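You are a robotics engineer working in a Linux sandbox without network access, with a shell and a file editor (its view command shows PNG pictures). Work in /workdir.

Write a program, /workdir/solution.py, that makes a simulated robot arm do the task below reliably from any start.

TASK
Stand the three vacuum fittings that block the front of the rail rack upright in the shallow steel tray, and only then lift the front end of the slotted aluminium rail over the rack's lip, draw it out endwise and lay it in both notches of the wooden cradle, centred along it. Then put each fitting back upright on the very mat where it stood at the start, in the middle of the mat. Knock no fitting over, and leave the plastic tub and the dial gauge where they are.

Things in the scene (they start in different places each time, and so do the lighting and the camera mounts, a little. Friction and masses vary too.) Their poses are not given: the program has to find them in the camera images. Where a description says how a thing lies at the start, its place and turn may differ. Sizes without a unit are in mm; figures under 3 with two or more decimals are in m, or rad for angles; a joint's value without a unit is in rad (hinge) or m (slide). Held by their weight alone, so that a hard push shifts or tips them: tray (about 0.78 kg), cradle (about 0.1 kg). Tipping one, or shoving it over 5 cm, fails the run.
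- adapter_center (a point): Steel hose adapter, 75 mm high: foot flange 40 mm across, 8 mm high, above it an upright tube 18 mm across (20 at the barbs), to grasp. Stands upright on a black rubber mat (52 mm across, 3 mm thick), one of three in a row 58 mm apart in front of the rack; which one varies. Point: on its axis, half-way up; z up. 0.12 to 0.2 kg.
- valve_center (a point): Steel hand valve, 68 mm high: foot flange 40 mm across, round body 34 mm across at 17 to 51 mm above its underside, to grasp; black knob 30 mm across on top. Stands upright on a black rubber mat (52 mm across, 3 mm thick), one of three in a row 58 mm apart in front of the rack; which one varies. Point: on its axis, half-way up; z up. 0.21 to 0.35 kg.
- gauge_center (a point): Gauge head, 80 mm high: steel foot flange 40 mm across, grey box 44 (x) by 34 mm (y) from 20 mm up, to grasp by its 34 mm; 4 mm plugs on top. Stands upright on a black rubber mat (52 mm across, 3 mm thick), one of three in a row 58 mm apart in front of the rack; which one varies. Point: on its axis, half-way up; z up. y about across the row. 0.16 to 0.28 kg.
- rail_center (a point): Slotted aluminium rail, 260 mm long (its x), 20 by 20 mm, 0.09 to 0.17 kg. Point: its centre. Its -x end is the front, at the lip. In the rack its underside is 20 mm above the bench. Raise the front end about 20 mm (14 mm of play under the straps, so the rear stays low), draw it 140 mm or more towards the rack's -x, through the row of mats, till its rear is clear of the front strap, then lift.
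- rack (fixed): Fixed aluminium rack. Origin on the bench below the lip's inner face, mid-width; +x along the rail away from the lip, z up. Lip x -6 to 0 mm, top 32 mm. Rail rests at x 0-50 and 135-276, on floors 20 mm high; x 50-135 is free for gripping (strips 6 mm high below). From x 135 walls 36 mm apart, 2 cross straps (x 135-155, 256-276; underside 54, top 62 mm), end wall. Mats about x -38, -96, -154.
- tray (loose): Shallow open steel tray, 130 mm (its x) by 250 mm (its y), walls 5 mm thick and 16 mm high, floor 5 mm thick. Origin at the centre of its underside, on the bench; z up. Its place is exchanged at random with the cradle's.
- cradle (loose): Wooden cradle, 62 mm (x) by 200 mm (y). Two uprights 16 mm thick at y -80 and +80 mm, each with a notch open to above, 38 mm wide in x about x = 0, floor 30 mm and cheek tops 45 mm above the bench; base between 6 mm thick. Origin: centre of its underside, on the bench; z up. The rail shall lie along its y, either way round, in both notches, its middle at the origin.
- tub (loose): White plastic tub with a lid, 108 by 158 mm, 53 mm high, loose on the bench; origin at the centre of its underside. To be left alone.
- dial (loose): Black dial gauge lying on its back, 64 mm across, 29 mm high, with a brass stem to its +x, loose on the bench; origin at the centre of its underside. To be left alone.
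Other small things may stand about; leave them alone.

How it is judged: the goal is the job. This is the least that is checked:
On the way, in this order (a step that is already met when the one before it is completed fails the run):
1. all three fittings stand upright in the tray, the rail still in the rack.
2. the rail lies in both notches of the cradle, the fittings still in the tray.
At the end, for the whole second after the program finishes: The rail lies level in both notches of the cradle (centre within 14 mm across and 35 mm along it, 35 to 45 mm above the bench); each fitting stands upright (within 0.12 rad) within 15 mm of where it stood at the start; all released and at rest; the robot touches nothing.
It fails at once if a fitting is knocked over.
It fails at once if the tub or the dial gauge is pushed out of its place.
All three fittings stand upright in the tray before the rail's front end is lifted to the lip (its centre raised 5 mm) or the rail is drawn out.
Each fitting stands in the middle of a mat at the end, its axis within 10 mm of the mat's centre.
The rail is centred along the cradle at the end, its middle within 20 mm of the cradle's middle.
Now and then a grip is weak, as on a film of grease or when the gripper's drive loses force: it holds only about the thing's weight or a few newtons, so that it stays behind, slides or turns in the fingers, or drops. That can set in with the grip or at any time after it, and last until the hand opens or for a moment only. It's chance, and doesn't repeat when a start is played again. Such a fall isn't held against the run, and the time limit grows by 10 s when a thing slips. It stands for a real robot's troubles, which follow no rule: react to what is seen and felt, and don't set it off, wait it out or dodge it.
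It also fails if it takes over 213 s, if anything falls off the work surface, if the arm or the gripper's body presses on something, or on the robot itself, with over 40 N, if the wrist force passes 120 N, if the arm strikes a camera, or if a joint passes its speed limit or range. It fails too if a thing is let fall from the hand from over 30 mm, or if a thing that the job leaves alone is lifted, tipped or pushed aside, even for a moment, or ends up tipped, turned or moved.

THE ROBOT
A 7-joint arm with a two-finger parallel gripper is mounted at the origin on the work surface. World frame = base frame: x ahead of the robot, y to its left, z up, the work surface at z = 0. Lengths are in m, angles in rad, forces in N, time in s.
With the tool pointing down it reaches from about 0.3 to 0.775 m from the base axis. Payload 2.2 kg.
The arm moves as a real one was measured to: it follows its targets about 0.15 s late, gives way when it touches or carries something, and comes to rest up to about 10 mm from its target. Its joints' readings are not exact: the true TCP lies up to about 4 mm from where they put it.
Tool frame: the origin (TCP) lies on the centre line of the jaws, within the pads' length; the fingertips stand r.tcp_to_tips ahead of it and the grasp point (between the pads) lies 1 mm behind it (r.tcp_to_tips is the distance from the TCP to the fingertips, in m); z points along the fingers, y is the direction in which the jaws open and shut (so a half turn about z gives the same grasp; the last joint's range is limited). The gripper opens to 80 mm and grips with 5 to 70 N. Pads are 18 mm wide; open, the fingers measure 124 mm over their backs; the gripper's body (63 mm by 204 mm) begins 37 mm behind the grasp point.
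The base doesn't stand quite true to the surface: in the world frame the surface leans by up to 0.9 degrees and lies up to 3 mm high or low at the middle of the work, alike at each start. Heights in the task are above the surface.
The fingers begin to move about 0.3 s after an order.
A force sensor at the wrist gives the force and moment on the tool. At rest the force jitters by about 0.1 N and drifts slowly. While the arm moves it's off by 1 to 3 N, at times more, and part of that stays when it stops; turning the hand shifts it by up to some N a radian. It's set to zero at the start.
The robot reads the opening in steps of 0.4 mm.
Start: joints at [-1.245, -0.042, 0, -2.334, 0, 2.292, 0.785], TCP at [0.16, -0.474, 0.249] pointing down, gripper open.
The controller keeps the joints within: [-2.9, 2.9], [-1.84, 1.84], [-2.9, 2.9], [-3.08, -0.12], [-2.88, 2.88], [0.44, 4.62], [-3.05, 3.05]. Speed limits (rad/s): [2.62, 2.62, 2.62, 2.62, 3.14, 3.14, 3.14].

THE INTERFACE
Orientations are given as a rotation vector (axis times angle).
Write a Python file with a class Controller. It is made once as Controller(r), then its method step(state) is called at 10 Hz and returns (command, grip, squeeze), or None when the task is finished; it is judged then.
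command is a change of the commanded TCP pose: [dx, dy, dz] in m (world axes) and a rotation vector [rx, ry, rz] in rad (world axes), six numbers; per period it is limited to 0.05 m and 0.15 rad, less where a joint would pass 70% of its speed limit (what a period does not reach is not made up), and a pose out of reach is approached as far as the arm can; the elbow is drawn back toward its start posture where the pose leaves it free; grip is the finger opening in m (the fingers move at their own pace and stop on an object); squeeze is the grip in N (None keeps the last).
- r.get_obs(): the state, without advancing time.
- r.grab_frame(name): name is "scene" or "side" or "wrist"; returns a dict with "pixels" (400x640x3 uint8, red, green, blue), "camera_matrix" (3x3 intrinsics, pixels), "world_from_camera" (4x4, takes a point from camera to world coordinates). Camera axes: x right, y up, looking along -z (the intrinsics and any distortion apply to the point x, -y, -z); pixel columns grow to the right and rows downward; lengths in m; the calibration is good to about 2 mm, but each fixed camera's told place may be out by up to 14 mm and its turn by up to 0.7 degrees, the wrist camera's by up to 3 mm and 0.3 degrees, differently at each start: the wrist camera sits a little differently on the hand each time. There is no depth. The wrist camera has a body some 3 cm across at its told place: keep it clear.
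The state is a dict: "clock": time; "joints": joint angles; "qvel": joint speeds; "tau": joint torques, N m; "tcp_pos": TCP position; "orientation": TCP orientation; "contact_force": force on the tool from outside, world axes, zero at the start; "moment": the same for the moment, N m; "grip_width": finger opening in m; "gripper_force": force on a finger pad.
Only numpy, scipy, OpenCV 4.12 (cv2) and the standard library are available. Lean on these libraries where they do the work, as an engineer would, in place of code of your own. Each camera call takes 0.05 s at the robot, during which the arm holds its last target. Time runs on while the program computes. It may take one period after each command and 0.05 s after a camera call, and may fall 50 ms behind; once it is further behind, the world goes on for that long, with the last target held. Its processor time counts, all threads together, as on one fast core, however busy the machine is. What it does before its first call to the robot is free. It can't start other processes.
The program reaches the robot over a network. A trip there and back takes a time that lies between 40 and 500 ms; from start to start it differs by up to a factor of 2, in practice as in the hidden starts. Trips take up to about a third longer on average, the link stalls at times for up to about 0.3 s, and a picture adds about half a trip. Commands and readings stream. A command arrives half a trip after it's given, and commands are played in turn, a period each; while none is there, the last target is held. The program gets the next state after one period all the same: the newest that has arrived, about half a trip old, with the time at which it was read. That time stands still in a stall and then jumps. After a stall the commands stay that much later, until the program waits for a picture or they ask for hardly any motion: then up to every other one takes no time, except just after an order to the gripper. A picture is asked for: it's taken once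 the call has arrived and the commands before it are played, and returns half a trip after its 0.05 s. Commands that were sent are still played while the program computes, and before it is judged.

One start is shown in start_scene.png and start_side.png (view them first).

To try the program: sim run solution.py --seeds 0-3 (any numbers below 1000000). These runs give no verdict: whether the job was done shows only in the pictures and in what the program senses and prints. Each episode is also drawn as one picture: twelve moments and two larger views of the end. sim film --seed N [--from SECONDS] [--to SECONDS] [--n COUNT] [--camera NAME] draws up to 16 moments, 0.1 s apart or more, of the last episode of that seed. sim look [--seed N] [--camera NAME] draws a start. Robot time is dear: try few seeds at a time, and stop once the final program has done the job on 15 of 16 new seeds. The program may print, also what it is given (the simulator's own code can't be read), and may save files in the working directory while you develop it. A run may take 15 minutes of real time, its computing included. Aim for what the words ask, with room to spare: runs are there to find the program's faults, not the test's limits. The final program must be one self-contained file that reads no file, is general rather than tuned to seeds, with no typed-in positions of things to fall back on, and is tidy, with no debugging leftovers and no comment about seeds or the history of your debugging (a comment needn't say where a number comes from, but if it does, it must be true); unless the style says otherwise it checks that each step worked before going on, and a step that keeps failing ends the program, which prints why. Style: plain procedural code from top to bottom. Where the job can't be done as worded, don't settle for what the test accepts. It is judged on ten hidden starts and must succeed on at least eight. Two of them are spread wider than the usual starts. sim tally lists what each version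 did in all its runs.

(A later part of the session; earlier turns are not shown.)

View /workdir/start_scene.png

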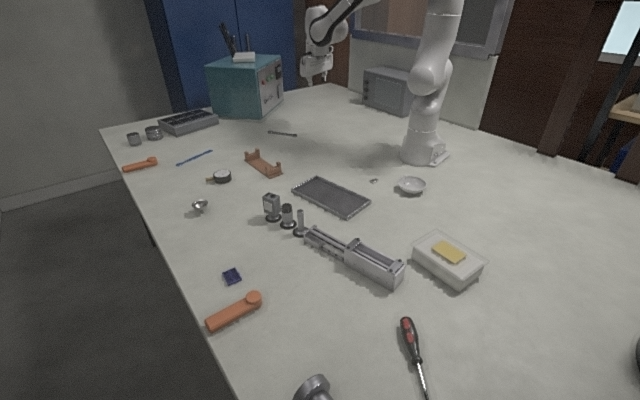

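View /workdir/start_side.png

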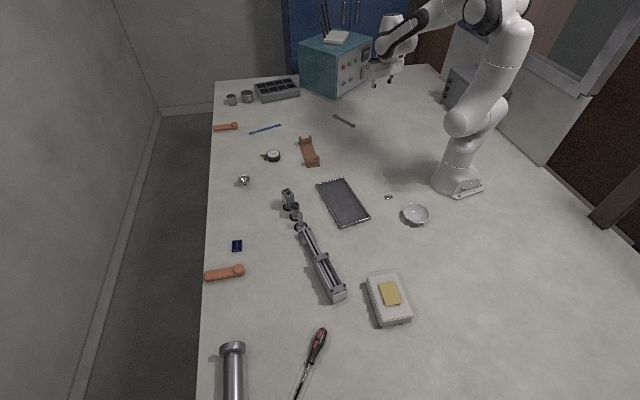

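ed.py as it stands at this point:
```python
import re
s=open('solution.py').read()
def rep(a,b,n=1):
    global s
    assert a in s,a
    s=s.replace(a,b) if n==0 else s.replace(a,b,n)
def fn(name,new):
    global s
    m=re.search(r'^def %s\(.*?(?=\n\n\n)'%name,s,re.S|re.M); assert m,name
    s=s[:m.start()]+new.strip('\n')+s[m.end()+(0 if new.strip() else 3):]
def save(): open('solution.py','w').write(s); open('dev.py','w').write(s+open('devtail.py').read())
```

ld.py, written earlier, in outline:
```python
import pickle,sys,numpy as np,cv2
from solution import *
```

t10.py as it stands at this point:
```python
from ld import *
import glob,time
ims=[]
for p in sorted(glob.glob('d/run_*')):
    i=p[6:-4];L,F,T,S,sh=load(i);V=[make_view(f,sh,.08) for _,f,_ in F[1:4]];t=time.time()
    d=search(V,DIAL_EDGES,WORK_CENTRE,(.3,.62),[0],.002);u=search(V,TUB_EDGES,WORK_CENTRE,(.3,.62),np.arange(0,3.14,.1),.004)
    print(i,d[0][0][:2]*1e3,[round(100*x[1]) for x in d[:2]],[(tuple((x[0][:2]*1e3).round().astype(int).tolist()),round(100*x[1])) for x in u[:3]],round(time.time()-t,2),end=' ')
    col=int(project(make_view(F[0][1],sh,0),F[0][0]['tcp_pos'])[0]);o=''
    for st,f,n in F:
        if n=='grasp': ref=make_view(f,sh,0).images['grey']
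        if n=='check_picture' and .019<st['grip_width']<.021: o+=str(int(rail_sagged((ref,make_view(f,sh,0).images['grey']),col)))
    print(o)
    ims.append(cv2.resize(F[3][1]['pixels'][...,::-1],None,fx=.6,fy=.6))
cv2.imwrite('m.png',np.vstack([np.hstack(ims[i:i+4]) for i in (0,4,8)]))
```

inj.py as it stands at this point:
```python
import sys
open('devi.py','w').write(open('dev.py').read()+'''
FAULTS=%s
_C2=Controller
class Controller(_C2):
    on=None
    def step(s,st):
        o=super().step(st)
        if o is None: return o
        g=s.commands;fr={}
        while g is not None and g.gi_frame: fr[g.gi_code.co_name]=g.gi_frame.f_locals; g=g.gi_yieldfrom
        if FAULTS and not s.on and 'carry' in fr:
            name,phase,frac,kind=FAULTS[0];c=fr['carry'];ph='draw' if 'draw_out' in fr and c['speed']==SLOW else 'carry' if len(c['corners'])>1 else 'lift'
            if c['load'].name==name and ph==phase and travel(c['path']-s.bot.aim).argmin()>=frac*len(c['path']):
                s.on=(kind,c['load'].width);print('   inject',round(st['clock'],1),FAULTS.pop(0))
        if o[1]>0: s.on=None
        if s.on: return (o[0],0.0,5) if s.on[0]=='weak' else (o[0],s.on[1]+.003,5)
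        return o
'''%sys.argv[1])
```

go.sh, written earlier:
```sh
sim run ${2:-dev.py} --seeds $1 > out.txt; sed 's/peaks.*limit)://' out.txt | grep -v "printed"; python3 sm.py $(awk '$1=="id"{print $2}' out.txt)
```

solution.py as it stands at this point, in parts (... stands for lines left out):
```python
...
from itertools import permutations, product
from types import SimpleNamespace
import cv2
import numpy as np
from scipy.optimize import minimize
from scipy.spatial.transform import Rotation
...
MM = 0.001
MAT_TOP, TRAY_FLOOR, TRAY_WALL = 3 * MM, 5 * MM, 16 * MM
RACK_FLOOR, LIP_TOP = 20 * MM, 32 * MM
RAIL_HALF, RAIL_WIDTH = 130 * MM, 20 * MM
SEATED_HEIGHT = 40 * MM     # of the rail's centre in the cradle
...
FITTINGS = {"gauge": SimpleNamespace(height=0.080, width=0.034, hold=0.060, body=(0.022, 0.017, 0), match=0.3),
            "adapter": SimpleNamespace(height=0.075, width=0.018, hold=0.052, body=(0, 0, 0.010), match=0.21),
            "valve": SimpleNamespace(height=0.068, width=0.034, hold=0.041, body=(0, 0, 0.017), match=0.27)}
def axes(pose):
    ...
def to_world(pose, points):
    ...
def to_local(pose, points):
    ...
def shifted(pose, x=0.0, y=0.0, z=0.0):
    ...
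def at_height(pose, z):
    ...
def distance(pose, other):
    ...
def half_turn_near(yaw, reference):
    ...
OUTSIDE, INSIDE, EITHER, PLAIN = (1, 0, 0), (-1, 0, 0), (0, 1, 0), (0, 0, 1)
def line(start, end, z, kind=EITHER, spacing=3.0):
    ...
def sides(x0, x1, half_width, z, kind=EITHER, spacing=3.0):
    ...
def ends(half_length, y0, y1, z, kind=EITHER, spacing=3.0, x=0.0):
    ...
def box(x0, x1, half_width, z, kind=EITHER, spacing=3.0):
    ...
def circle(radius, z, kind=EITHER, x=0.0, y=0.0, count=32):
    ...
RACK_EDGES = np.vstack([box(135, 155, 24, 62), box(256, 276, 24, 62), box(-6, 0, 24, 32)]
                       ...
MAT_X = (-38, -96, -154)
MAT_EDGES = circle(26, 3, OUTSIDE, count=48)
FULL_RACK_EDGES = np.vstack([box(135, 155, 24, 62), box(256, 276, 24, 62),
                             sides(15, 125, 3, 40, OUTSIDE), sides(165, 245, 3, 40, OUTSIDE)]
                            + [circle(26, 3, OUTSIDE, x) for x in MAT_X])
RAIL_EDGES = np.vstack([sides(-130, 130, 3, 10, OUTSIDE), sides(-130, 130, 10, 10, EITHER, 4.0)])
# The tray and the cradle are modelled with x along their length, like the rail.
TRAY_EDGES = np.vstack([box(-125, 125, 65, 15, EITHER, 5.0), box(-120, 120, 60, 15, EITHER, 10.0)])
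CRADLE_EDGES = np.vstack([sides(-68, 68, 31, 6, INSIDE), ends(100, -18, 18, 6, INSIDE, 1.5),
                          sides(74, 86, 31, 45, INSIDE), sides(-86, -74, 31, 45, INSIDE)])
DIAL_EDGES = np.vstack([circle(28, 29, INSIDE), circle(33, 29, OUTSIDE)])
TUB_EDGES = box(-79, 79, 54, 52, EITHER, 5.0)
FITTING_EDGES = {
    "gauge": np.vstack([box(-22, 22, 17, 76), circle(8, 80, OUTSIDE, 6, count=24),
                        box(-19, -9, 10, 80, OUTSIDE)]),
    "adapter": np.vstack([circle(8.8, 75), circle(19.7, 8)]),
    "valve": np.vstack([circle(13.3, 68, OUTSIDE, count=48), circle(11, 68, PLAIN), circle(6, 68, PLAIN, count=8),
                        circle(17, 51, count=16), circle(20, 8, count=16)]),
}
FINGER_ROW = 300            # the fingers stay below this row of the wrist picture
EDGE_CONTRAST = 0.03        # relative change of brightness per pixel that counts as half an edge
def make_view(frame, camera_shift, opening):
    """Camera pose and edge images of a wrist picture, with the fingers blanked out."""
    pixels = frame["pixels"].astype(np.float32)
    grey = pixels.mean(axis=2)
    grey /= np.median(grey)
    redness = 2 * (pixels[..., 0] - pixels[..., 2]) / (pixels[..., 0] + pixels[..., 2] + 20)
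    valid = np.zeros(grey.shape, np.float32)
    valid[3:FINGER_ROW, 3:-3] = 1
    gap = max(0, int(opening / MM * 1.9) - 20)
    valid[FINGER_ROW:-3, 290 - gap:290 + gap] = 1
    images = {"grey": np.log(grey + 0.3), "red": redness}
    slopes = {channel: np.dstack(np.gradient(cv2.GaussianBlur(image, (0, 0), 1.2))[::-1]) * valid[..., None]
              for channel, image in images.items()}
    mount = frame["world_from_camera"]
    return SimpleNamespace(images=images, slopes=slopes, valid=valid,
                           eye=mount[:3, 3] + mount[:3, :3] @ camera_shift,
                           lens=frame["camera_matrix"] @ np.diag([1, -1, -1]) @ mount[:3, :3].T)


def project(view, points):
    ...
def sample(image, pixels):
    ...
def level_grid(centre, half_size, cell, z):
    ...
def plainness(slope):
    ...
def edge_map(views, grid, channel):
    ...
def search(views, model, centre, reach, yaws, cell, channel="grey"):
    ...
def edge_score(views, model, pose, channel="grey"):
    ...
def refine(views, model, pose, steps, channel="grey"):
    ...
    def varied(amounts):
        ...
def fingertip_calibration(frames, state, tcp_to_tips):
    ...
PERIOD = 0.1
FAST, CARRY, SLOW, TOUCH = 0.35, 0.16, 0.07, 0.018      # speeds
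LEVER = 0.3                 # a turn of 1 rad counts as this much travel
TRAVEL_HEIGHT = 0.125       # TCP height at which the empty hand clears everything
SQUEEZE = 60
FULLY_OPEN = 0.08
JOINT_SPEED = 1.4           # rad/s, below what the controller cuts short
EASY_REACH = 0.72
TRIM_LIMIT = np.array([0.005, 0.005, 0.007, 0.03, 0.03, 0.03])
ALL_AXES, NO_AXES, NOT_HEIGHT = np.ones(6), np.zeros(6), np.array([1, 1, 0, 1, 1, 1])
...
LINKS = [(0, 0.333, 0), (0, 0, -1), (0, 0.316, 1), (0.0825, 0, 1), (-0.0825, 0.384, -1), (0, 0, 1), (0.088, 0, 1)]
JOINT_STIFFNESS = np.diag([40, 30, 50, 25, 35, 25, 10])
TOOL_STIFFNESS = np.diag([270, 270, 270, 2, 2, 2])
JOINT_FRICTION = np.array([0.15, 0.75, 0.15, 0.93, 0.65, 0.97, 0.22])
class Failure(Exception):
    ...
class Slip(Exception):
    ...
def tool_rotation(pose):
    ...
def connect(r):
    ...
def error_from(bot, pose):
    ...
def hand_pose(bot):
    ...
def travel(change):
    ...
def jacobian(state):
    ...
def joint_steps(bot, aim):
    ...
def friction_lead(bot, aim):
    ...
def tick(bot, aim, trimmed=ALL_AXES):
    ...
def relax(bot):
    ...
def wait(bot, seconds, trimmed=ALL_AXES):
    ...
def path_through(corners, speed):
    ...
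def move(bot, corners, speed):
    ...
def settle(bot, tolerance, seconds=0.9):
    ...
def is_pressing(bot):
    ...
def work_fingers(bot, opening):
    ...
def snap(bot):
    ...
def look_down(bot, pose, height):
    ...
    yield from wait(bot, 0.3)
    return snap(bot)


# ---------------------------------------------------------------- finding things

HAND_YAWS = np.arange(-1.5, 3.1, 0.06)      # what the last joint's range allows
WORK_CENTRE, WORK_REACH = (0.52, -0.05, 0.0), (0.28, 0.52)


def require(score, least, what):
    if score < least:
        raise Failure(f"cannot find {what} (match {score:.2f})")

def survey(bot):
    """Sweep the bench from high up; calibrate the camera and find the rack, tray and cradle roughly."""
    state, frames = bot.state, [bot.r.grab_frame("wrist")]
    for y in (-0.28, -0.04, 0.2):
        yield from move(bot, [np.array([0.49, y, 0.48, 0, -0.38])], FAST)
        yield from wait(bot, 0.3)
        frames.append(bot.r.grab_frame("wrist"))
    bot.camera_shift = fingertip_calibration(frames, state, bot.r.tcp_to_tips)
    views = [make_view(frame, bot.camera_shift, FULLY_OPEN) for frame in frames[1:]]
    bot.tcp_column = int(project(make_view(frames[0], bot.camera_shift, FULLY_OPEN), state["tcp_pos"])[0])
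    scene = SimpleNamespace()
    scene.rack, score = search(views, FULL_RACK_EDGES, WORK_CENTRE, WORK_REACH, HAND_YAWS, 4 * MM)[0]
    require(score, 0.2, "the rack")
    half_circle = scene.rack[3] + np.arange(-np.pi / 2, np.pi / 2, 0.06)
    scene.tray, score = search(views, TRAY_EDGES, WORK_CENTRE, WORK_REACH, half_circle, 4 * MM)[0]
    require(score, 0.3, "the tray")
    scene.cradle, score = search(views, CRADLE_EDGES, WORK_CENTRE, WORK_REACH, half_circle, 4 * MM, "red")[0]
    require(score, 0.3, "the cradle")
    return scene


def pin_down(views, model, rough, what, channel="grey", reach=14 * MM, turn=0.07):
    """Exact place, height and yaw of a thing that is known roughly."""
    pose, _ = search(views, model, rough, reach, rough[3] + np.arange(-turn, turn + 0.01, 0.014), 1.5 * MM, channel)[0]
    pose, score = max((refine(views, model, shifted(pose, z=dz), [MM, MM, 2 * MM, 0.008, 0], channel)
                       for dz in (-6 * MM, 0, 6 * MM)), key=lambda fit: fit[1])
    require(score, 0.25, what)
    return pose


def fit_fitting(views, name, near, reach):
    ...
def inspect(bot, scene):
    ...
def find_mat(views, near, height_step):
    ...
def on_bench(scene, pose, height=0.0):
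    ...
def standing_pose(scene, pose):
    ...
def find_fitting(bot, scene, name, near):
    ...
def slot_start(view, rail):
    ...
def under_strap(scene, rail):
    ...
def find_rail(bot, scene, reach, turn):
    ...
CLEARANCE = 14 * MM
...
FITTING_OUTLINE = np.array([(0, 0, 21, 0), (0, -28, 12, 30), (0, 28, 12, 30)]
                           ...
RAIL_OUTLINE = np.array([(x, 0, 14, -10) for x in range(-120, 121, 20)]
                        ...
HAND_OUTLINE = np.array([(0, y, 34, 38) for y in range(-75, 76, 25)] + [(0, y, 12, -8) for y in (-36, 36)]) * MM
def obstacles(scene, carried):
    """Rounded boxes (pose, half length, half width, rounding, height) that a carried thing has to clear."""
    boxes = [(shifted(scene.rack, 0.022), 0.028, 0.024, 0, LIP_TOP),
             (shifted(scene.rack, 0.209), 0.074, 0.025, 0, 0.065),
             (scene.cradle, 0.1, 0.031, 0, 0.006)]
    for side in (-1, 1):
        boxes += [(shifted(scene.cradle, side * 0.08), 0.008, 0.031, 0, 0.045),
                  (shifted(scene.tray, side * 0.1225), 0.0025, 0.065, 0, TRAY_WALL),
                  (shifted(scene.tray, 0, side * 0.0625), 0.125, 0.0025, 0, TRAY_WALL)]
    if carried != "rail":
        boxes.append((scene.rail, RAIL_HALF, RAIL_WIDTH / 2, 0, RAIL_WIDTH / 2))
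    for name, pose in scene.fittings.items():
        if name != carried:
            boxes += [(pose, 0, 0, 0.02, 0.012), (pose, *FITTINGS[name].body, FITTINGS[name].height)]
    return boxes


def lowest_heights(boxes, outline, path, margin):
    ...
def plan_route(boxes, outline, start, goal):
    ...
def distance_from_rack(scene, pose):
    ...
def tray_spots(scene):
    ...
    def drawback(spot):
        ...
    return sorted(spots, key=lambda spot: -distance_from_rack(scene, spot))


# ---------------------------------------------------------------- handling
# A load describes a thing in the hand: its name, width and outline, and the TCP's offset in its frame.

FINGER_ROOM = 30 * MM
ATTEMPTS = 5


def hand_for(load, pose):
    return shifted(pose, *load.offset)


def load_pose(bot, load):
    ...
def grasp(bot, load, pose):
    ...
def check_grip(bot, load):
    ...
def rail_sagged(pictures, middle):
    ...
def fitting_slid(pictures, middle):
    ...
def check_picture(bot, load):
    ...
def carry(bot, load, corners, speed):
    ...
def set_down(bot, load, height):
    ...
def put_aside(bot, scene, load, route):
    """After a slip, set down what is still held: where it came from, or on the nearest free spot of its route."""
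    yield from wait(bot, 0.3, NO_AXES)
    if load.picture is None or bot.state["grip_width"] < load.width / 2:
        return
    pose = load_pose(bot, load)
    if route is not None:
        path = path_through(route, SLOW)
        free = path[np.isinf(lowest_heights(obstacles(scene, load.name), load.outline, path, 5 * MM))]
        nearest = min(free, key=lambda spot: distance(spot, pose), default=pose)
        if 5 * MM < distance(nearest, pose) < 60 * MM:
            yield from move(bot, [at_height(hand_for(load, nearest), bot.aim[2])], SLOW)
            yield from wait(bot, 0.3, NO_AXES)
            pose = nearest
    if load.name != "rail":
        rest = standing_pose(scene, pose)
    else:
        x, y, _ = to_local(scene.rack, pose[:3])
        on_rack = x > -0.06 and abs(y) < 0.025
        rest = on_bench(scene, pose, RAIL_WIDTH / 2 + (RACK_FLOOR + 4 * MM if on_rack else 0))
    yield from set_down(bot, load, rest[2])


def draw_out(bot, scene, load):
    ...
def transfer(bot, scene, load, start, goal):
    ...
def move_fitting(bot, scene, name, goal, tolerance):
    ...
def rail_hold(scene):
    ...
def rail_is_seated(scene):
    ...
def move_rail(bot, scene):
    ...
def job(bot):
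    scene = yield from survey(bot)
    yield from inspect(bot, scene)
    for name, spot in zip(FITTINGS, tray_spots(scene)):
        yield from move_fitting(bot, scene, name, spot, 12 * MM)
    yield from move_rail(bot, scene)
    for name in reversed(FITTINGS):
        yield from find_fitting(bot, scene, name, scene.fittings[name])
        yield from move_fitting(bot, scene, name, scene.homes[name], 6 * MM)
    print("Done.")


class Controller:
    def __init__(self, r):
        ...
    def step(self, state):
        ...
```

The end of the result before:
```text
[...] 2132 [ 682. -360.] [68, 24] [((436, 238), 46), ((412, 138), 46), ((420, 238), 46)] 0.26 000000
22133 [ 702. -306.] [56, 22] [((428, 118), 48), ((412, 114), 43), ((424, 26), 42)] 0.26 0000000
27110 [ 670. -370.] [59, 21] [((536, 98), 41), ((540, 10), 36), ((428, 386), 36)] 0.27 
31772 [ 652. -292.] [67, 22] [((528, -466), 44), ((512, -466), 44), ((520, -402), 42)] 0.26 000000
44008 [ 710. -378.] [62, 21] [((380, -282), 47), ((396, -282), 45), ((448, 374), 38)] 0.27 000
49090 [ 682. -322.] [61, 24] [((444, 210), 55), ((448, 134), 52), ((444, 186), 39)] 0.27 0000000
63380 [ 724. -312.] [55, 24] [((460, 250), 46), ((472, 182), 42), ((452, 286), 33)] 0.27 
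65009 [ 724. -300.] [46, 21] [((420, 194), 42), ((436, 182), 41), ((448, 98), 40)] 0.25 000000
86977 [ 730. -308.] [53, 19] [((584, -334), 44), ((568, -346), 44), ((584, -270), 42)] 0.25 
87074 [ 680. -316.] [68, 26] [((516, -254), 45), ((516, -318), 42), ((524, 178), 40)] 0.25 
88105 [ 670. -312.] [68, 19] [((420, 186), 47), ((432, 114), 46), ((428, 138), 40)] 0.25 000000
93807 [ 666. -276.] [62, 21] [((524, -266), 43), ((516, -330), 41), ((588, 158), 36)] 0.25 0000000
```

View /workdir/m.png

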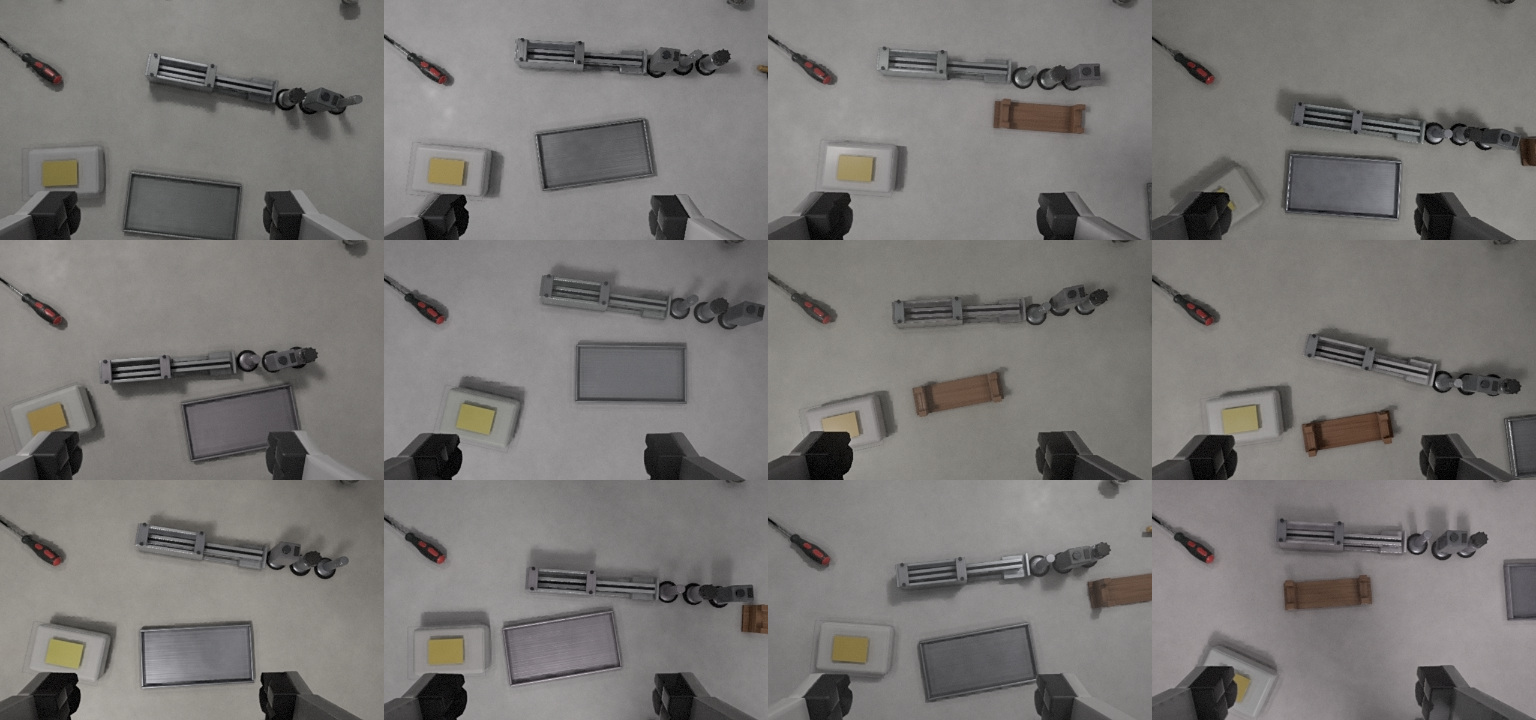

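```bash
cd /workdir; cat > e8.py <<'E'
from ed import *
rep("TUB_EDGES = box(-79, 79, 54, 52, EITHER, 5.0)","TUB_LABEL_EDGES = box(-35, 35, 25, 53, INSIDE)")
rep('''    redness = 2 * (pixels[..., 0] - pixels[..., 2]) / (pixels[..., 0] + pixels[..., 2] + 20)
''','''    red, green, blue = cv2.split(pixels)
''')
rep('''"red": redness}''','''"red": 2 * (red - blue) / (red + blue + 20),
              "yellow": 2 * (2 * green - red - blue) / (red + blue + 20)}''')
rep('''    for y in (-0.28, -0.04, 0.2):
        yield from move(bot, [np.array([0.49, y, 0.48, 0, -0.38])], FAST)
''','''    for pose in SURVEY_POSES:
        yield from move(bot, [pose], FAST)
''')
rep("(0.52, -0.05, 0.0), (0.28, 0.52)","""(0.52, -0.02, 0.0), (0.28, 0.56)
SURVEY_POSES = np.array([(0.42, -0.36, 0.48, 0, -0.25), (0.49, -0.24, 0.48, 0, -0.38), (0.49, -0.02, 0.48, 0, -0.38),
                         (0.49, 0.2, 0.48, 0, -0.38), (0.42, 0.28, 0.48, 0, -0.25)])""")
rep('''    return scene
''','''    scene.bystanders = []
    dial, score = search(views, DIAL_EDGES, WORK_CENTRE, WORK_REACH, [0], 2 * MM)[0]
    if score > 0.33:
        scene.bystanders.append((dial, 0, 0, 0.05, 0.029))
    tub, score = search(views, TUB_LABEL_EDGES, WORK_CENTRE, WORK_REACH, half_circle[::2], 4 * MM, "yellow")[0]
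    if score > 0.4:
        scene.bystanders.append((tub, 0.079, 0.054, 0.005, 0.053))
    return scene
''')
rep("(scene.cradle, 0.1, 0.031, 0, 0.006)]","(scene.cradle, 0.1, 0.031, 0, 0.006), *scene.bystanders]")
rep("find the rack, tray and cradle roughly","find the large things roughly")
rep("ATTEMPTS = 5","ATTEMPTS = 7")
rep("set down what is still held: where it came from, or on the nearest free spot of its route.","set down what is still held, on free ground if its route has some close by.")
save()
E
python3 e8.py; cat > t10.py <<'E'
from ld import *
import glob,time
for p in sorted(glob.glob('d/run_*')):
    i=p[6:-4];L,F,T,S,sh=load(i);V=[make_view(f,sh,.08) for _,f,_ in F[1:4]]
    u=search(V,TUB_LABEL_EDGES,WORK_CENTRE,WORK_REACH,np.arange(0,3.14,.12),.004,'yellow')
    m=sample(V[2].images['yellow'],project(V[2],level_grid(u[0][0],.06,MM,.053)))>.25
    print(i,[(tuple((x[0][:2]*1e3).round().astype(int).tolist()),round(100*x[1])) for x in u[:2]],np.array(cv2.minAreaRect(np.argwhere(m))[1]),end=' ')
    for M,y in((TRAY_EDGES,np.arange(0,3.14,.06)),(FULL_RACK_EDGES,HAND_YAWS)):
        u=search(V,M,WORK_CENTRE,WORK_REACH,y,.004);print([(round(distance(x[0],u[0][0])*1e3),round(100*x[1])) for x in u[:4]],end=' ')
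    print()
E
python3 t10.py
python3 inj.py "[('rail','draw',.35,'weak'),('rail','carry',.5,'drop')]"; bash go.sh 0 devi.py;python3 inj.py "[('rail','carry',.55,'weak')]"; bash go.sh 5 devi.py
```

```text
10031 [((448, 464), 43), ((644, 528), 21)] [48.3 70.7] [(0, 54), (61, 32), (565, 27), (603, 27)] [(0, 43), (20, 32), (53, 27), (220, 25)] 
17279 [((452, 460), 41), ((632, 512), 22)] [65.4 44.4] [(0, 61), (139, 33), (140, 33), (101, 28)] [(0, 46), (20, 35), (120, 27), (144, 27)] 
18786 [((460, 412), 46), ((644, 524), 21)] [0. 0.] [(0, 45), (394, 25), (452, 23), (428, 23)] [(0, 43), (16, 39), (20, 35), (120, 23)] 
2132 [((628, 512), 22), ((716, -516), 21)] [0. 0.] [(0, 68), (16, 58), (128, 30), (114, 27)] [(0, 59), (20, 36), (38, 30), (57, 29)] 
22133 [((436, 492), 29), ((644, 528), 22)] [39.8 63.8] [(0, 66), (482, 26), (126, 24), (203, 24)] [(0, 38), (16, 37), (20, 30), (137, 29)] 
27110 [((436, 396), 50), ((628, 512), 22)] [71.5 50.9] [(0, 66), (126, 30), (124, 30), (130, 27)] [(0, 47), (20, 30), (26, 25), (28, 24)] 
31772 [((648, 528), 21), ((740, -576), 21)] [0. 0.] [(0, 52), (20, 48), (680, 28), (678, 27)] [(0, 38), (20, 32), (148, 25), (124, 24)] 
44008 [((436, 408), 42), ((684, 476), 22)] [37.3 63.8] [(0, 54), (16, 53), (482, 30), (505, 28)] [(0, 40), (20, 29), (140, 24), (126, 24)] 
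49090 [((452, 460), 43), ((628, 512), 22)] [73.1 51.6] [(0, 71), (56, 38), (129, 32), (252, 26)] [(0, 42), (20, 33), (16, 29), (27, 27)] 
63380 [((452, 464), 46), ((628, 512), 21)] [47.6 67.7] [(0, 65), (93, 33), (69, 32), (132, 27)] [(0, 58), (16, 35), (124, 30), (60, 28)] 
65009 [((460, 420), 49), ((628, 512), 21)] [66.4 45.7] [(0, 60), (139, 36), (143, 36), (370, 26)] [(0, 54), (16, 35), (20, 33), (290, 24)] 
86977 [((676, 464), 22), ((628, 524), 21)] [0. 0.] [(0, 63), (520, 40), (560, 39), (604, 30)] [(0, 46), (24, 25), (144, 24), (121, 24)] 
87074 [((472, 468), 53), ((696, 488), 22)] [0. 0.] [(0, 61), (464, 32), (488, 32), (504, 32)] [(0, 43), (23, 31), (121, 27), (120, 27)] 
88105 [((416, 396), 32), ((628, 508), 22)] [50.2 71. ] [(0, 65), (16, 64), (101, 32), (133, 28)] [(0, 44), (16, 38), (16, 36), (26, 35)] 
93807 [((428, 480), 25), ((628, 512), 22)] [71.8 46.2] [(0, 60), (458, 41), (422, 37), (489, 35)] [(0, 40), (18, 34), (20, 30), (125, 26)] 
seed 0: ran (165.27 s, 7.25 s of it while the program computed)
   {'wrist_N': 10.35, 'joint_speed': 0.45}
    id 44008
       inject 74.8 ('rail', 'draw', 0.35, 'weak')
    75.1 s, rail: the grip is weak
       inject 93.0 ('rail', 'carry', 0.5, 'drop')
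    93.2 s, rail: the grip is weak
    Done.
seed 0 drawn, picture: /workdir/pics/film_31_0.png
1 run
44008 end 163 mat err {'adapter': 2, 'gauge': 4, 'valve': 1} rail [ 3.1 -1.7 43.1] [-2. -2.] grasps 9 looks 24 plane [-2.9  7.9  1.1]
    g47 a37 v43 v43 v39 a39 a58 g40 g51 | touch exy [1, 1, 2, 3, 0, 1, 1, 2, 1] maxF grasp 3
seed 5: ran (152.12 s, 6.73 s of it while the program computed)
   {'wrist_N': 7.76, 'joint_speed': 0.49}
    id 87074
       inject 83.0 ('rail', 'carry', 0.55, 'weak')
    83.2 s, rail: the grip is weak
    Done.
seed 5 drawn, picture: /workdir/pics/film_32_5.png
1 run
87074 end 150 mat err {'gauge': 1, 'adapter': 2, 'valve': 2} rail [ 0.3  0.2 40.2] [-15.  40.] grasps 8 looks 22 plane [1.1 6.6 1. ]
    g50 a32 v40 v40 v39 a32 a48 g48 g61 | touch exy [1, 1, 1, 1, 1, 1, 1, 1] maxF grasp 5
```

```bash
cd /workdir; cat > e9.py <<'E'
from ed import *
rep('2 * (2 * green - red - blue) /','2 * (3 * green - red - 2 * blue) /')
rep("if score > 0.4:\n        scene.by","if score > 0.35:\n        scene.by")
rep("reach=14 * MM, turn=0.07","reach=28 * MM, turn=0.1")
rep('''    print("Done.")''','''    worst = max(distance(scene.fittings[name], scene.homes[name]) for name in FITTINGS)
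    along, across, _ = to_local(scene.cradle, scene.rail[:3]) / MM
    print(f"Done. Fittings within {worst / MM:.0f} mm of their mats' middles; "
          f"rail {along:.0f} mm along and {across:.0f} mm across from the cradle's.")''')
save()
E
python3 e9.py; sed -i 's/F\[1:4\]/[x for x in F[1:6] if x[2]=="job"]/; s/for M,y in(.*/for M,y in ():/' t10.py; python3 t10.py; awk 'length>120' solution.py; cat solution.py | sed -n 215,520p
```

```text
10031 [((448, 468), 50), ((688, -524), 28)] [54.4 75.4] 
17279 [((452, 460), 48), ((408, -332), 40)] [75.2 52.5] 
18786 [((460, 412), 57), ((744, -576), 26)] [73.9 51.1] 
2132 [((744, -572), 27), ((720, -516), 27)] [0. 0.] 
22133 [((436, 492), 36), ((736, -572), 28)] [53.8 75.9] 
27110 [((436, 396), 57), ((436, 352), 26)] [76.7 56.2] 
31772 [((748, -572), 28), ((724, -512), 27)] [0. 0.] 
44008 [((436, 408), 83), ((688, -516), 27)] [47.1  7.4] 
49090 [((452, 460), 49), ((720, -512), 28)] [77.4 56. ] 
63380 [((456, 464), 53), ((504, -344), 38)] [54.7 74.4] 
65009 [((460, 420), 58), ((740, -572), 25)] [74.2 54. ] 
86977 [((572, 172), 28), ((568, 200), 28)] [0. 0.] 
87074 [((472, 468), 76), ((696, -584), 27)] [0. 0.] 
88105 [((416, 396), 38), ((680, -528), 28)] [54.1 75.3] 
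93807 [((428, 480), 30), ((740, -572), 26)] [77.2 52.8] 
    for view in views:
        pixels = project(view, points)
        tx, ty = (project(view, points + MM * tangents) - pixels).T
        dx, dy = sample(view.slopes[channel], pixels[None])[0].T / (np.hypot(tx, ty) + 1e-9)
        across, along = dy * tx - dx * ty, dx * tx + dy * ty
        size, valid = np.hypot(across, along), sample(view.valid, pixels[None])[0]
        match = np.sum(model[:, 6:].T * [across, np.abs(across) - np.abs(along), plainness(size)], axis=0)
        total += np.sum(valid * match / (size + EDGE_CONTRAST))
        seen += valid.sum()
    return total / max(seen, 0.2 * len(model))


def refine(views, model, pose, steps, channel="grey"):
    """Polish a pose in those of its own x, y, z, yaw, pitch that have a step; also give the score."""
    basis = np.diag(steps)[np.nonzero(steps)]

    def varied(amounts):
        change = amounts @ basis
        return np.r_[to_world(pose, change[:3]), pose[3:] + change[3:]]

    simplex = np.vstack([np.zeros(len(basis)), np.eye(len(basis))])
    best = minimize(lambda amounts: -edge_score(views, model, varied(amounts), channel), simplex[0],
                    method="Nelder-Mead", options={"initial_simplex": simplex, "xatol": 0.05, "fatol": 1e-3})
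    return varied(best.x), -best.fun


def fingertip_calibration(frames, state, tcp_to_tips):
    """Error of the wrist camera's told place, in its own axes, from where it sees the open fingertips."""
    tip_corner = np.array([5.4 * MM, 0.0, tcp_to_tips])
    tip_gap = state["grip_width"] + 0.6 * MM
    tool = Rotation.from_rotvec(state["orientation"]).as_matrix()
    view = make_view(frames[0], np.zeros(3), 0.0)
    greys = [cv2.GaussianBlur(f["pixels"].mean(axis=2), (0, 0), 0.8) for f in frames]
    brightest = np.max([grey / np.median(grey) for grey in greys], axis=0)
    grid = level_grid((6 * MM, 0), (12 * MM, 60 * MM), 0.1 * MM, tcp_to_tips)
    dark = grid[sample(brightest, project(view, grid @ tool.T + state["tcp_pos"])) < 0.55]
    corners = []
    for side in (-1, 1):
        finger = dark[dark[:, 1] * side > 30 * MM] * [1, side, 1]
        if len(finger) < 1000:
            return np.zeros(3)
        inner = np.percentile(finger[:, 1], 0.5)
        front = np.percentile(finger[finger[:, 1] < inner + 10 * MM, 0], 99.5)
        corners.append([front, side * inner, tcp_to_tips])
    told = (view.eye - state["tcp_pos"]) @ tool
    error = tip_corner - (np.mean(corners, axis=0) - told) * tip_gap / (corners[1][1] - corners[0][1]) - told
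    if np.linalg.norm(error) > 7 * MM:
        return np.zeros(3)
    return frames[0]["world_from_camera"][:3, :3].T @ tool @ error


# ---------------------------------------------------------------- motion

PERIOD = 0.1
FAST, CARRY, SLOW, TOUCH = 0.35, 0.16, 0.07, 0.018      # speeds
LEVER = 0.3                 # a turn of 1 rad counts as this much travel
TRAVEL_HEIGHT = 0.125       # TCP height at which the empty hand clears everything
SQUEEZE = 60
FULLY_OPEN = 0.08
JOINT_SPEED = 1.4           # rad/s, below what the controller cuts short
EASY_REACH = 0.72
TRIM_LIMIT = np.array([0.005, 0.005, 0.007, 0.03, 0.03, 0.03])
ALL_AXES, NO_AXES, NOT_HEIGHT = np.ones(6), np.zeros(6), np.array([1, 1, 0, 1, 1, 1])

# The arm: links as (a, d, quarter turns of twist), and rough figures for its stiffness and friction.
LINKS = [(0, 0.333, 0), (0, 0, -1), (0, 0.316, 1), (0.0825, 0, 1), (-0.0825, 0.384, -1), (0, 0, 1), (0.088, 0, 1)]
JOINT_STIFFNESS = np.diag([40, 30, 50, 25, 35, 25, 10])
TOOL_STIFFNESS = np.diag([270, 270, 270, 2, 2, 2])
JOINT_FRICTION = np.array([0.15, 0.75, 0.15, 0.93, 0.65, 0.97, 0.22])


class Failure(Exception):
    """A step cannot be done; the program ends."""


class Slip(Exception):
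    """The held thing is not where it should be; it has to be put down and taken again."""


def tool_rotation(pose):
    return Rotation.from_euler("ZYX", [pose[3], pose[4], np.pi])


def connect(r):
    """The robot, what it last reported, and what it was last told."""
    state = r.get_obs()
    turn = Rotation.from_rotvec(state["orientation"])
    aim = np.r_[state["tcp_pos"], turn.as_euler("ZYX")[:2]]
    return SimpleNamespace(r=r, state=state, aim=aim, recent_aims=[aim] * 7, trim=np.zeros(6), slack=np.zeros(7),
                           sent=(state["tcp_pos"], turn), grip=FULLY_OPEN, camera_shift=np.zeros(3))


def error_from(bot, pose):
    """Shift and turn that would bring the hand to a pose."""
    turn = tool_rotation(pose) * Rotation.from_rotvec(bot.state["orientation"]).inv()
    return np.r_[pose[:3] - bot.state["tcp_pos"], turn.as_rotvec()]


def hand_pose(bot):
    return np.r_[bot.state["tcp_pos"], Rotation.from_rotvec(bot.state["orientation"]).as_euler("ZYX")[:2]]


def travel(change):
    return np.linalg.norm(change * [1, 1, 1, LEVER, LEVER], axis=-1)


def jacobian(state):
    turn, place, columns = np.eye(3), np.zeros(3), []
    for (a, d, twist), angle in zip(LINKS, state["joints"]):
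        place = place + a * turn[:, 0]
        turn = turn @ Rotation.from_euler("XZ", [twist * np.pi / 2, angle]).as_matrix()
        place = place + d * turn[:, 2]
        columns.append(np.r_[np.cross(turn[:, 2], state["tcp_pos"] - place), turn[:, 2]])
    return np.array(columns).T


def joint_steps(bot, aim):
    """Roughly how far each joint turns on the way to a new aim."""
    step = np.r_[aim[:3] - bot.aim[:3], (tool_rotation(aim) * tool_rotation(bot.aim).inv()).as_rotvec()]
    return np.linalg.pinv(jacobian(bot.state)) @ step


def friction_lead(bot, aim):
    """How far the command must lead the aim to overcome each joint's friction in the way it last moved."""
    arm, steps = jacobian(bot.state), joint_steps(bot, aim)
    blend = min(1, travel(aim - bot.aim) / MM)
    bot.slack += blend * (np.tanh(steps / (0.12 * abs(steps).max() + 1e-9)) - bot.slack)
    return arm @ np.linalg.solve(JOINT_STIFFNESS + arm.T @ TOOL_STIFFNESS @ arm, JOINT_FRICTION * bot.slack)


def tick(bot, aim, trimmed=ALL_AXES):
    """Aim at a pose for one period. The trim integrates away the hand's distance from its recent path."""
    lead = friction_lead(bot, aim) + bot.trim
    place, turn = bot.sent
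    command = np.r_[aim[:3] + lead[:3] - place,
                    (Rotation.from_rotvec(lead[3:]) * tool_rotation(aim) * turn.inv()).as_rotvec()]
    command /= max(1, np.linalg.norm(command[:3]) / 0.04, np.linalg.norm(command[3:]) / 0.13)
    bot.sent = place + command[:3], Rotation.from_rotvec(command[3:]) * turn
    bot.aim, bot.recent_aims = aim, bot.recent_aims[1:] + [aim]
    clock = bot.state["clock"]
    yield command, bot.grip, SQUEEZE
    if bot.state["clock"] > clock:
        path = np.linspace(bot.recent_aims[:-1], bot.recent_aims[1:], 20).reshape(-1, 5)
        nearest = path[travel(path - hand_pose(bot)).argmin()]
        needed = bot.trim + 0.2 * trimmed * error_from(bot, nearest)
        bot.trim = np.clip(needed, -TRIM_LIMIT, TRIM_LIMIT)
        # More than friction can explain means that the controller cut a command short.
        lost = needed - bot.trim
        bot.sent = bot.sent[0] - lost[:3], Rotation.from_rotvec(-lost[3:]) * bot.sent[1]


def relax(bot):
    """Aim at where the hand is, so that the arm neither presses nor springs aside."""
    bot.aim, bot.slack = hand_pose(bot), np.zeros(7)
    bot.trim = -error_from(bot, bot.aim)


def wait(bot, seconds, trimmed=ALL_AXES):
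    for _ in range(round(seconds / PERIOD)):
        yield from tick(bot, bot.aim, trimmed)


def path_through(corners, speed):
    """One pose per period along straight legs, with the start, the end and the corners smoothed."""
    corners = np.array(corners)
    distance = np.r_[0, np.cumsum(travel(np.diff(corners, axis=0)) + 1e-9)]
    window = np.hanning(7 if speed > CARRY else 5)
    marks = np.linspace(0, distance[-1], int(distance[-1] / speed / PERIOD) + 2)
    marks = np.pad(marks, len(window) - 3, mode="edge")
    marks = np.r_[marks, marks[-1]]
    return np.array([np.convolve(np.interp(marks, distance, column), window / window.sum(), "valid")
                     for column in corners.T]).T


def move(bot, corners, speed):
    """Move through corners, slowing down where a joint would turn too fast."""
    for pose in path_through([bot.aim, *corners], speed):
        parts = 1 + int(abs(joint_steps(bot, pose)).max() / (JOINT_SPEED * PERIOD))
        for aim in np.linspace(bot.aim, pose, min(parts, 4) + 1)[1:]:
            if speed == FAST:
                bot.trim = 0.7 * bot.trim
            yield from tick(bot, aim, NO_AXES if speed == FAST else ALL_AXES)


def settle(bot, tolerance, seconds=0.9):
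    """Wait a short while for the hand to reach its aim."""
    for _ in range(round(seconds / PERIOD)):
        error = error_from(bot, bot.aim)
        if max(np.linalg.norm(error[:3]), 0.13 * np.linalg.norm(error[3:])) < tolerance or is_pressing(bot):
            break
        yield from tick(bot, bot.aim)


def is_pressing(bot):
    return bot.state["contact_force"][2] > 12


def work_fingers(bot, opening):
    """Open or close the fingers and wait until they have arrived or stopped."""
    bot.grip = opening
    widths = [bot.state["grip_width"]]
    for _ in range(30):
        clock = bot.state["clock"]
        yield from tick(bot, bot.aim, NO_AXES)
        if bot.state["clock"] > clock:
            widths.append(bot.state["grip_width"])
        stopped = abs(widths[-1] - widths[0]) > 2 * MM and np.ptp(widths[-3:]) < 0.5 * MM
        if stopped or abs(widths[-1] - opening) < 2 * MM:
            return


def snap(bot):
    return make_view(bot.r.grab_frame("wrist"), bot.camera_shift, bot.state["grip_width"])


def look_down(bot, pose, height):
    """Rise clear and take a picture of a pose from straight above, or aslant where that is out of reach."""
    camera_ahead, camera_above, camera_tilt, wrist_above = 0.067, 0.084, 0.32, 0.21
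    hands = []
    for slant in (0, 0.1, 0.2, 0.3, -0.1):
        camera = shifted(np.r_[pose[:2], 0, pose[3], slant], z=height) - [0, 0, 0, 0, camera_tilt]
        hands.append(shifted(camera, -camera_ahead, 0, -camera_above))
    stretch = np.array([np.hypot(*shifted(hand, z=wrist_above)[:2]) for hand in hands])
    hand = hands[np.argmax(stretch < max(EASY_REACH, stretch.min()) + 0.02)]
    if bot.aim[2] < TRAVEL_HEIGHT:
        yield from move(bot, [at_height(bot.aim, TRAVEL_HEIGHT)], CARRY)
    yield from move(bot, [hand], FAST)
    yield from wait(bot, 0.3)
    return snap(bot)


# ---------------------------------------------------------------- finding things

HAND_YAWS = np.arange(-1.5, 3.1, 0.06)      # what the last joint's range allows
WORK_CENTRE, WORK_REACH = (0.52, -0.02, 0.0), (0.28, 0.56)
SURVEY_POSES = np.array([(0.42, -0.36, 0.48, 0, -0.25), (0.49, -0.24, 0.48, 0, -0.38), (0.49, -0.02, 0.48, 0, -0.38),
                         (0.49, 0.2, 0.48, 0, -0.38), (0.42, 0.28, 0.48, 0, -0.25)])


def require(score, least, what):
    if score < least:
        raise Failure(f"cannot find {what} (match {score:.2f})")


def survey(bot):
    """Sweep the bench from high up; calibrate the camera and find the large things roughly."""
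    state, frames = bot.state, [bot.r.grab_frame("wrist")]
    for pose in SURVEY_POSES:
        yield from move(bot, [pose], FAST)
        yield from wait(bot, 0.3)
        frames.append(bot.r.grab_frame("wrist"))
    bot.camera_shift = fingertip_calibration(frames, state, bot.r.tcp_to_tips)
    views = [make_view(frame, bot.camera_shift, FULLY_OPEN) for frame in frames[1:]]
    bot.tcp_column = int(project(make_view(frames[0], bot.camera_shift, FULLY_OPEN), state["tcp_pos"])[0])
    scene = SimpleNamespace()
    scene.rack, score = search(views, FULL_RACK_EDGES, WORK_CENTRE, WORK_REACH, HAND_YAWS, 4 * MM)[0]
    require(score, 0.2, "the rack")
    half_circle = scene.rack[3] + np.arange(-np.pi / 2, np.pi / 2, 0.06)
    scene.tray, score = search(views, TRAY_EDGES, WORK_CENTRE, WORK_REACH, half_circle, 4 * MM)[0]
    require(score, 0.3, "the tray")
    scene.cradle, score = search(views, CRADLE_EDGES, WORK_CENTRE, WORK_REACH, half_circle, 4 * MM, "red")[0]
    require(score, 0.3, "the cradle")
    scene.bystanders = []
    dial, score = search(views, DIAL_EDGES, WORK_CENTRE, WORK_REACH, [0], 2 * MM)[0]
    if score > 0.33:
        scene.bystanders.append((dial, 0, 0, 0.05, 0.029))
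    tub, score = search(views, TUB_LABEL_EDGES, WORK_CENTRE, WORK_REACH, half_circle[::2], 4 * MM, "yellow")[0]
    if score > 0.35:
        scene.bystanders.append((tub, 0.079, 0.054, 0.005, 0.053))
    return scene


def pin_down(views, model, rough, what, channel="grey", reach=28 * MM, turn=0.1):
    """Exact place, height and yaw of a thing that is known roughly."""
    pose, _ = search(views, model, rough, reach, rough[3] + np.arange(-turn, turn + 0.01, 0.014), 1.5 * MM, channel)[0]
    pose, score = max((refine(views, model, shifted(pose, z=dz), [MM, MM, 2 * MM, 0.008, 0], channel)
                       for dz in (-6 * MM, 0, 6 * MM)), key=lambda fit: fit[1])
    require(score, 0.25, what)
    return pose


def fit_fitting(views, name, near, reach):
    """Pose and score of an upright fitting that stands near a pose, at its height."""
    yaws, steps = [near[3]], [MM, MM, 0, 0, 0]
    if name == "gauge":
        yaws, steps = near[3] + np.add.outer([0, np.pi], np.arange(-0.6, 0.61, 0.12)).ravel(), [MM, MM, 0, 0.05, 0]
    fits = [refine(views, FITTING_EDGES[name], pose, steps)
            for pose, _ in search(views, FITTING_EDGES[name], near, reach, yaws, MM)]
    pose, score = max(fits, key=lambda fit: fit[1])
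    pose[3] = half_turn_near(pose[3], near[3])
    return pose, score


def inspect(bot, scene):
    """Look closely at the cradle, the rack and the tray; fit the bench's plane; tell the fittings apart."""
    view = yield from look_down(bot, scene.cradle, 0.32)
    scene.cradle = pin_down([view], CRADLE_EDGES, scene.cradle, "the cradle", "red")
    views = []
    for x, height in ((170, 0.34), (-20, 0.29), (-75, 0.29), (-130, 0.29)):
        views.append((yield from look_down(bot, shifted(scene.rack, x * MM), height)))
    scene.rack = pin_down(views, RACK_EDGES, scene.rack, "the rack")
    row_views = views[1:]
    mats = [find_mat(row_views, shifted(scene.rack, x * MM), 2 * MM) for x in MAT_X]
    view = yield from look_down(bot, scene.tray, 0.36)
    scene.tray = pin_down([view], TRAY_EDGES, scene.tray, "the tray")
```

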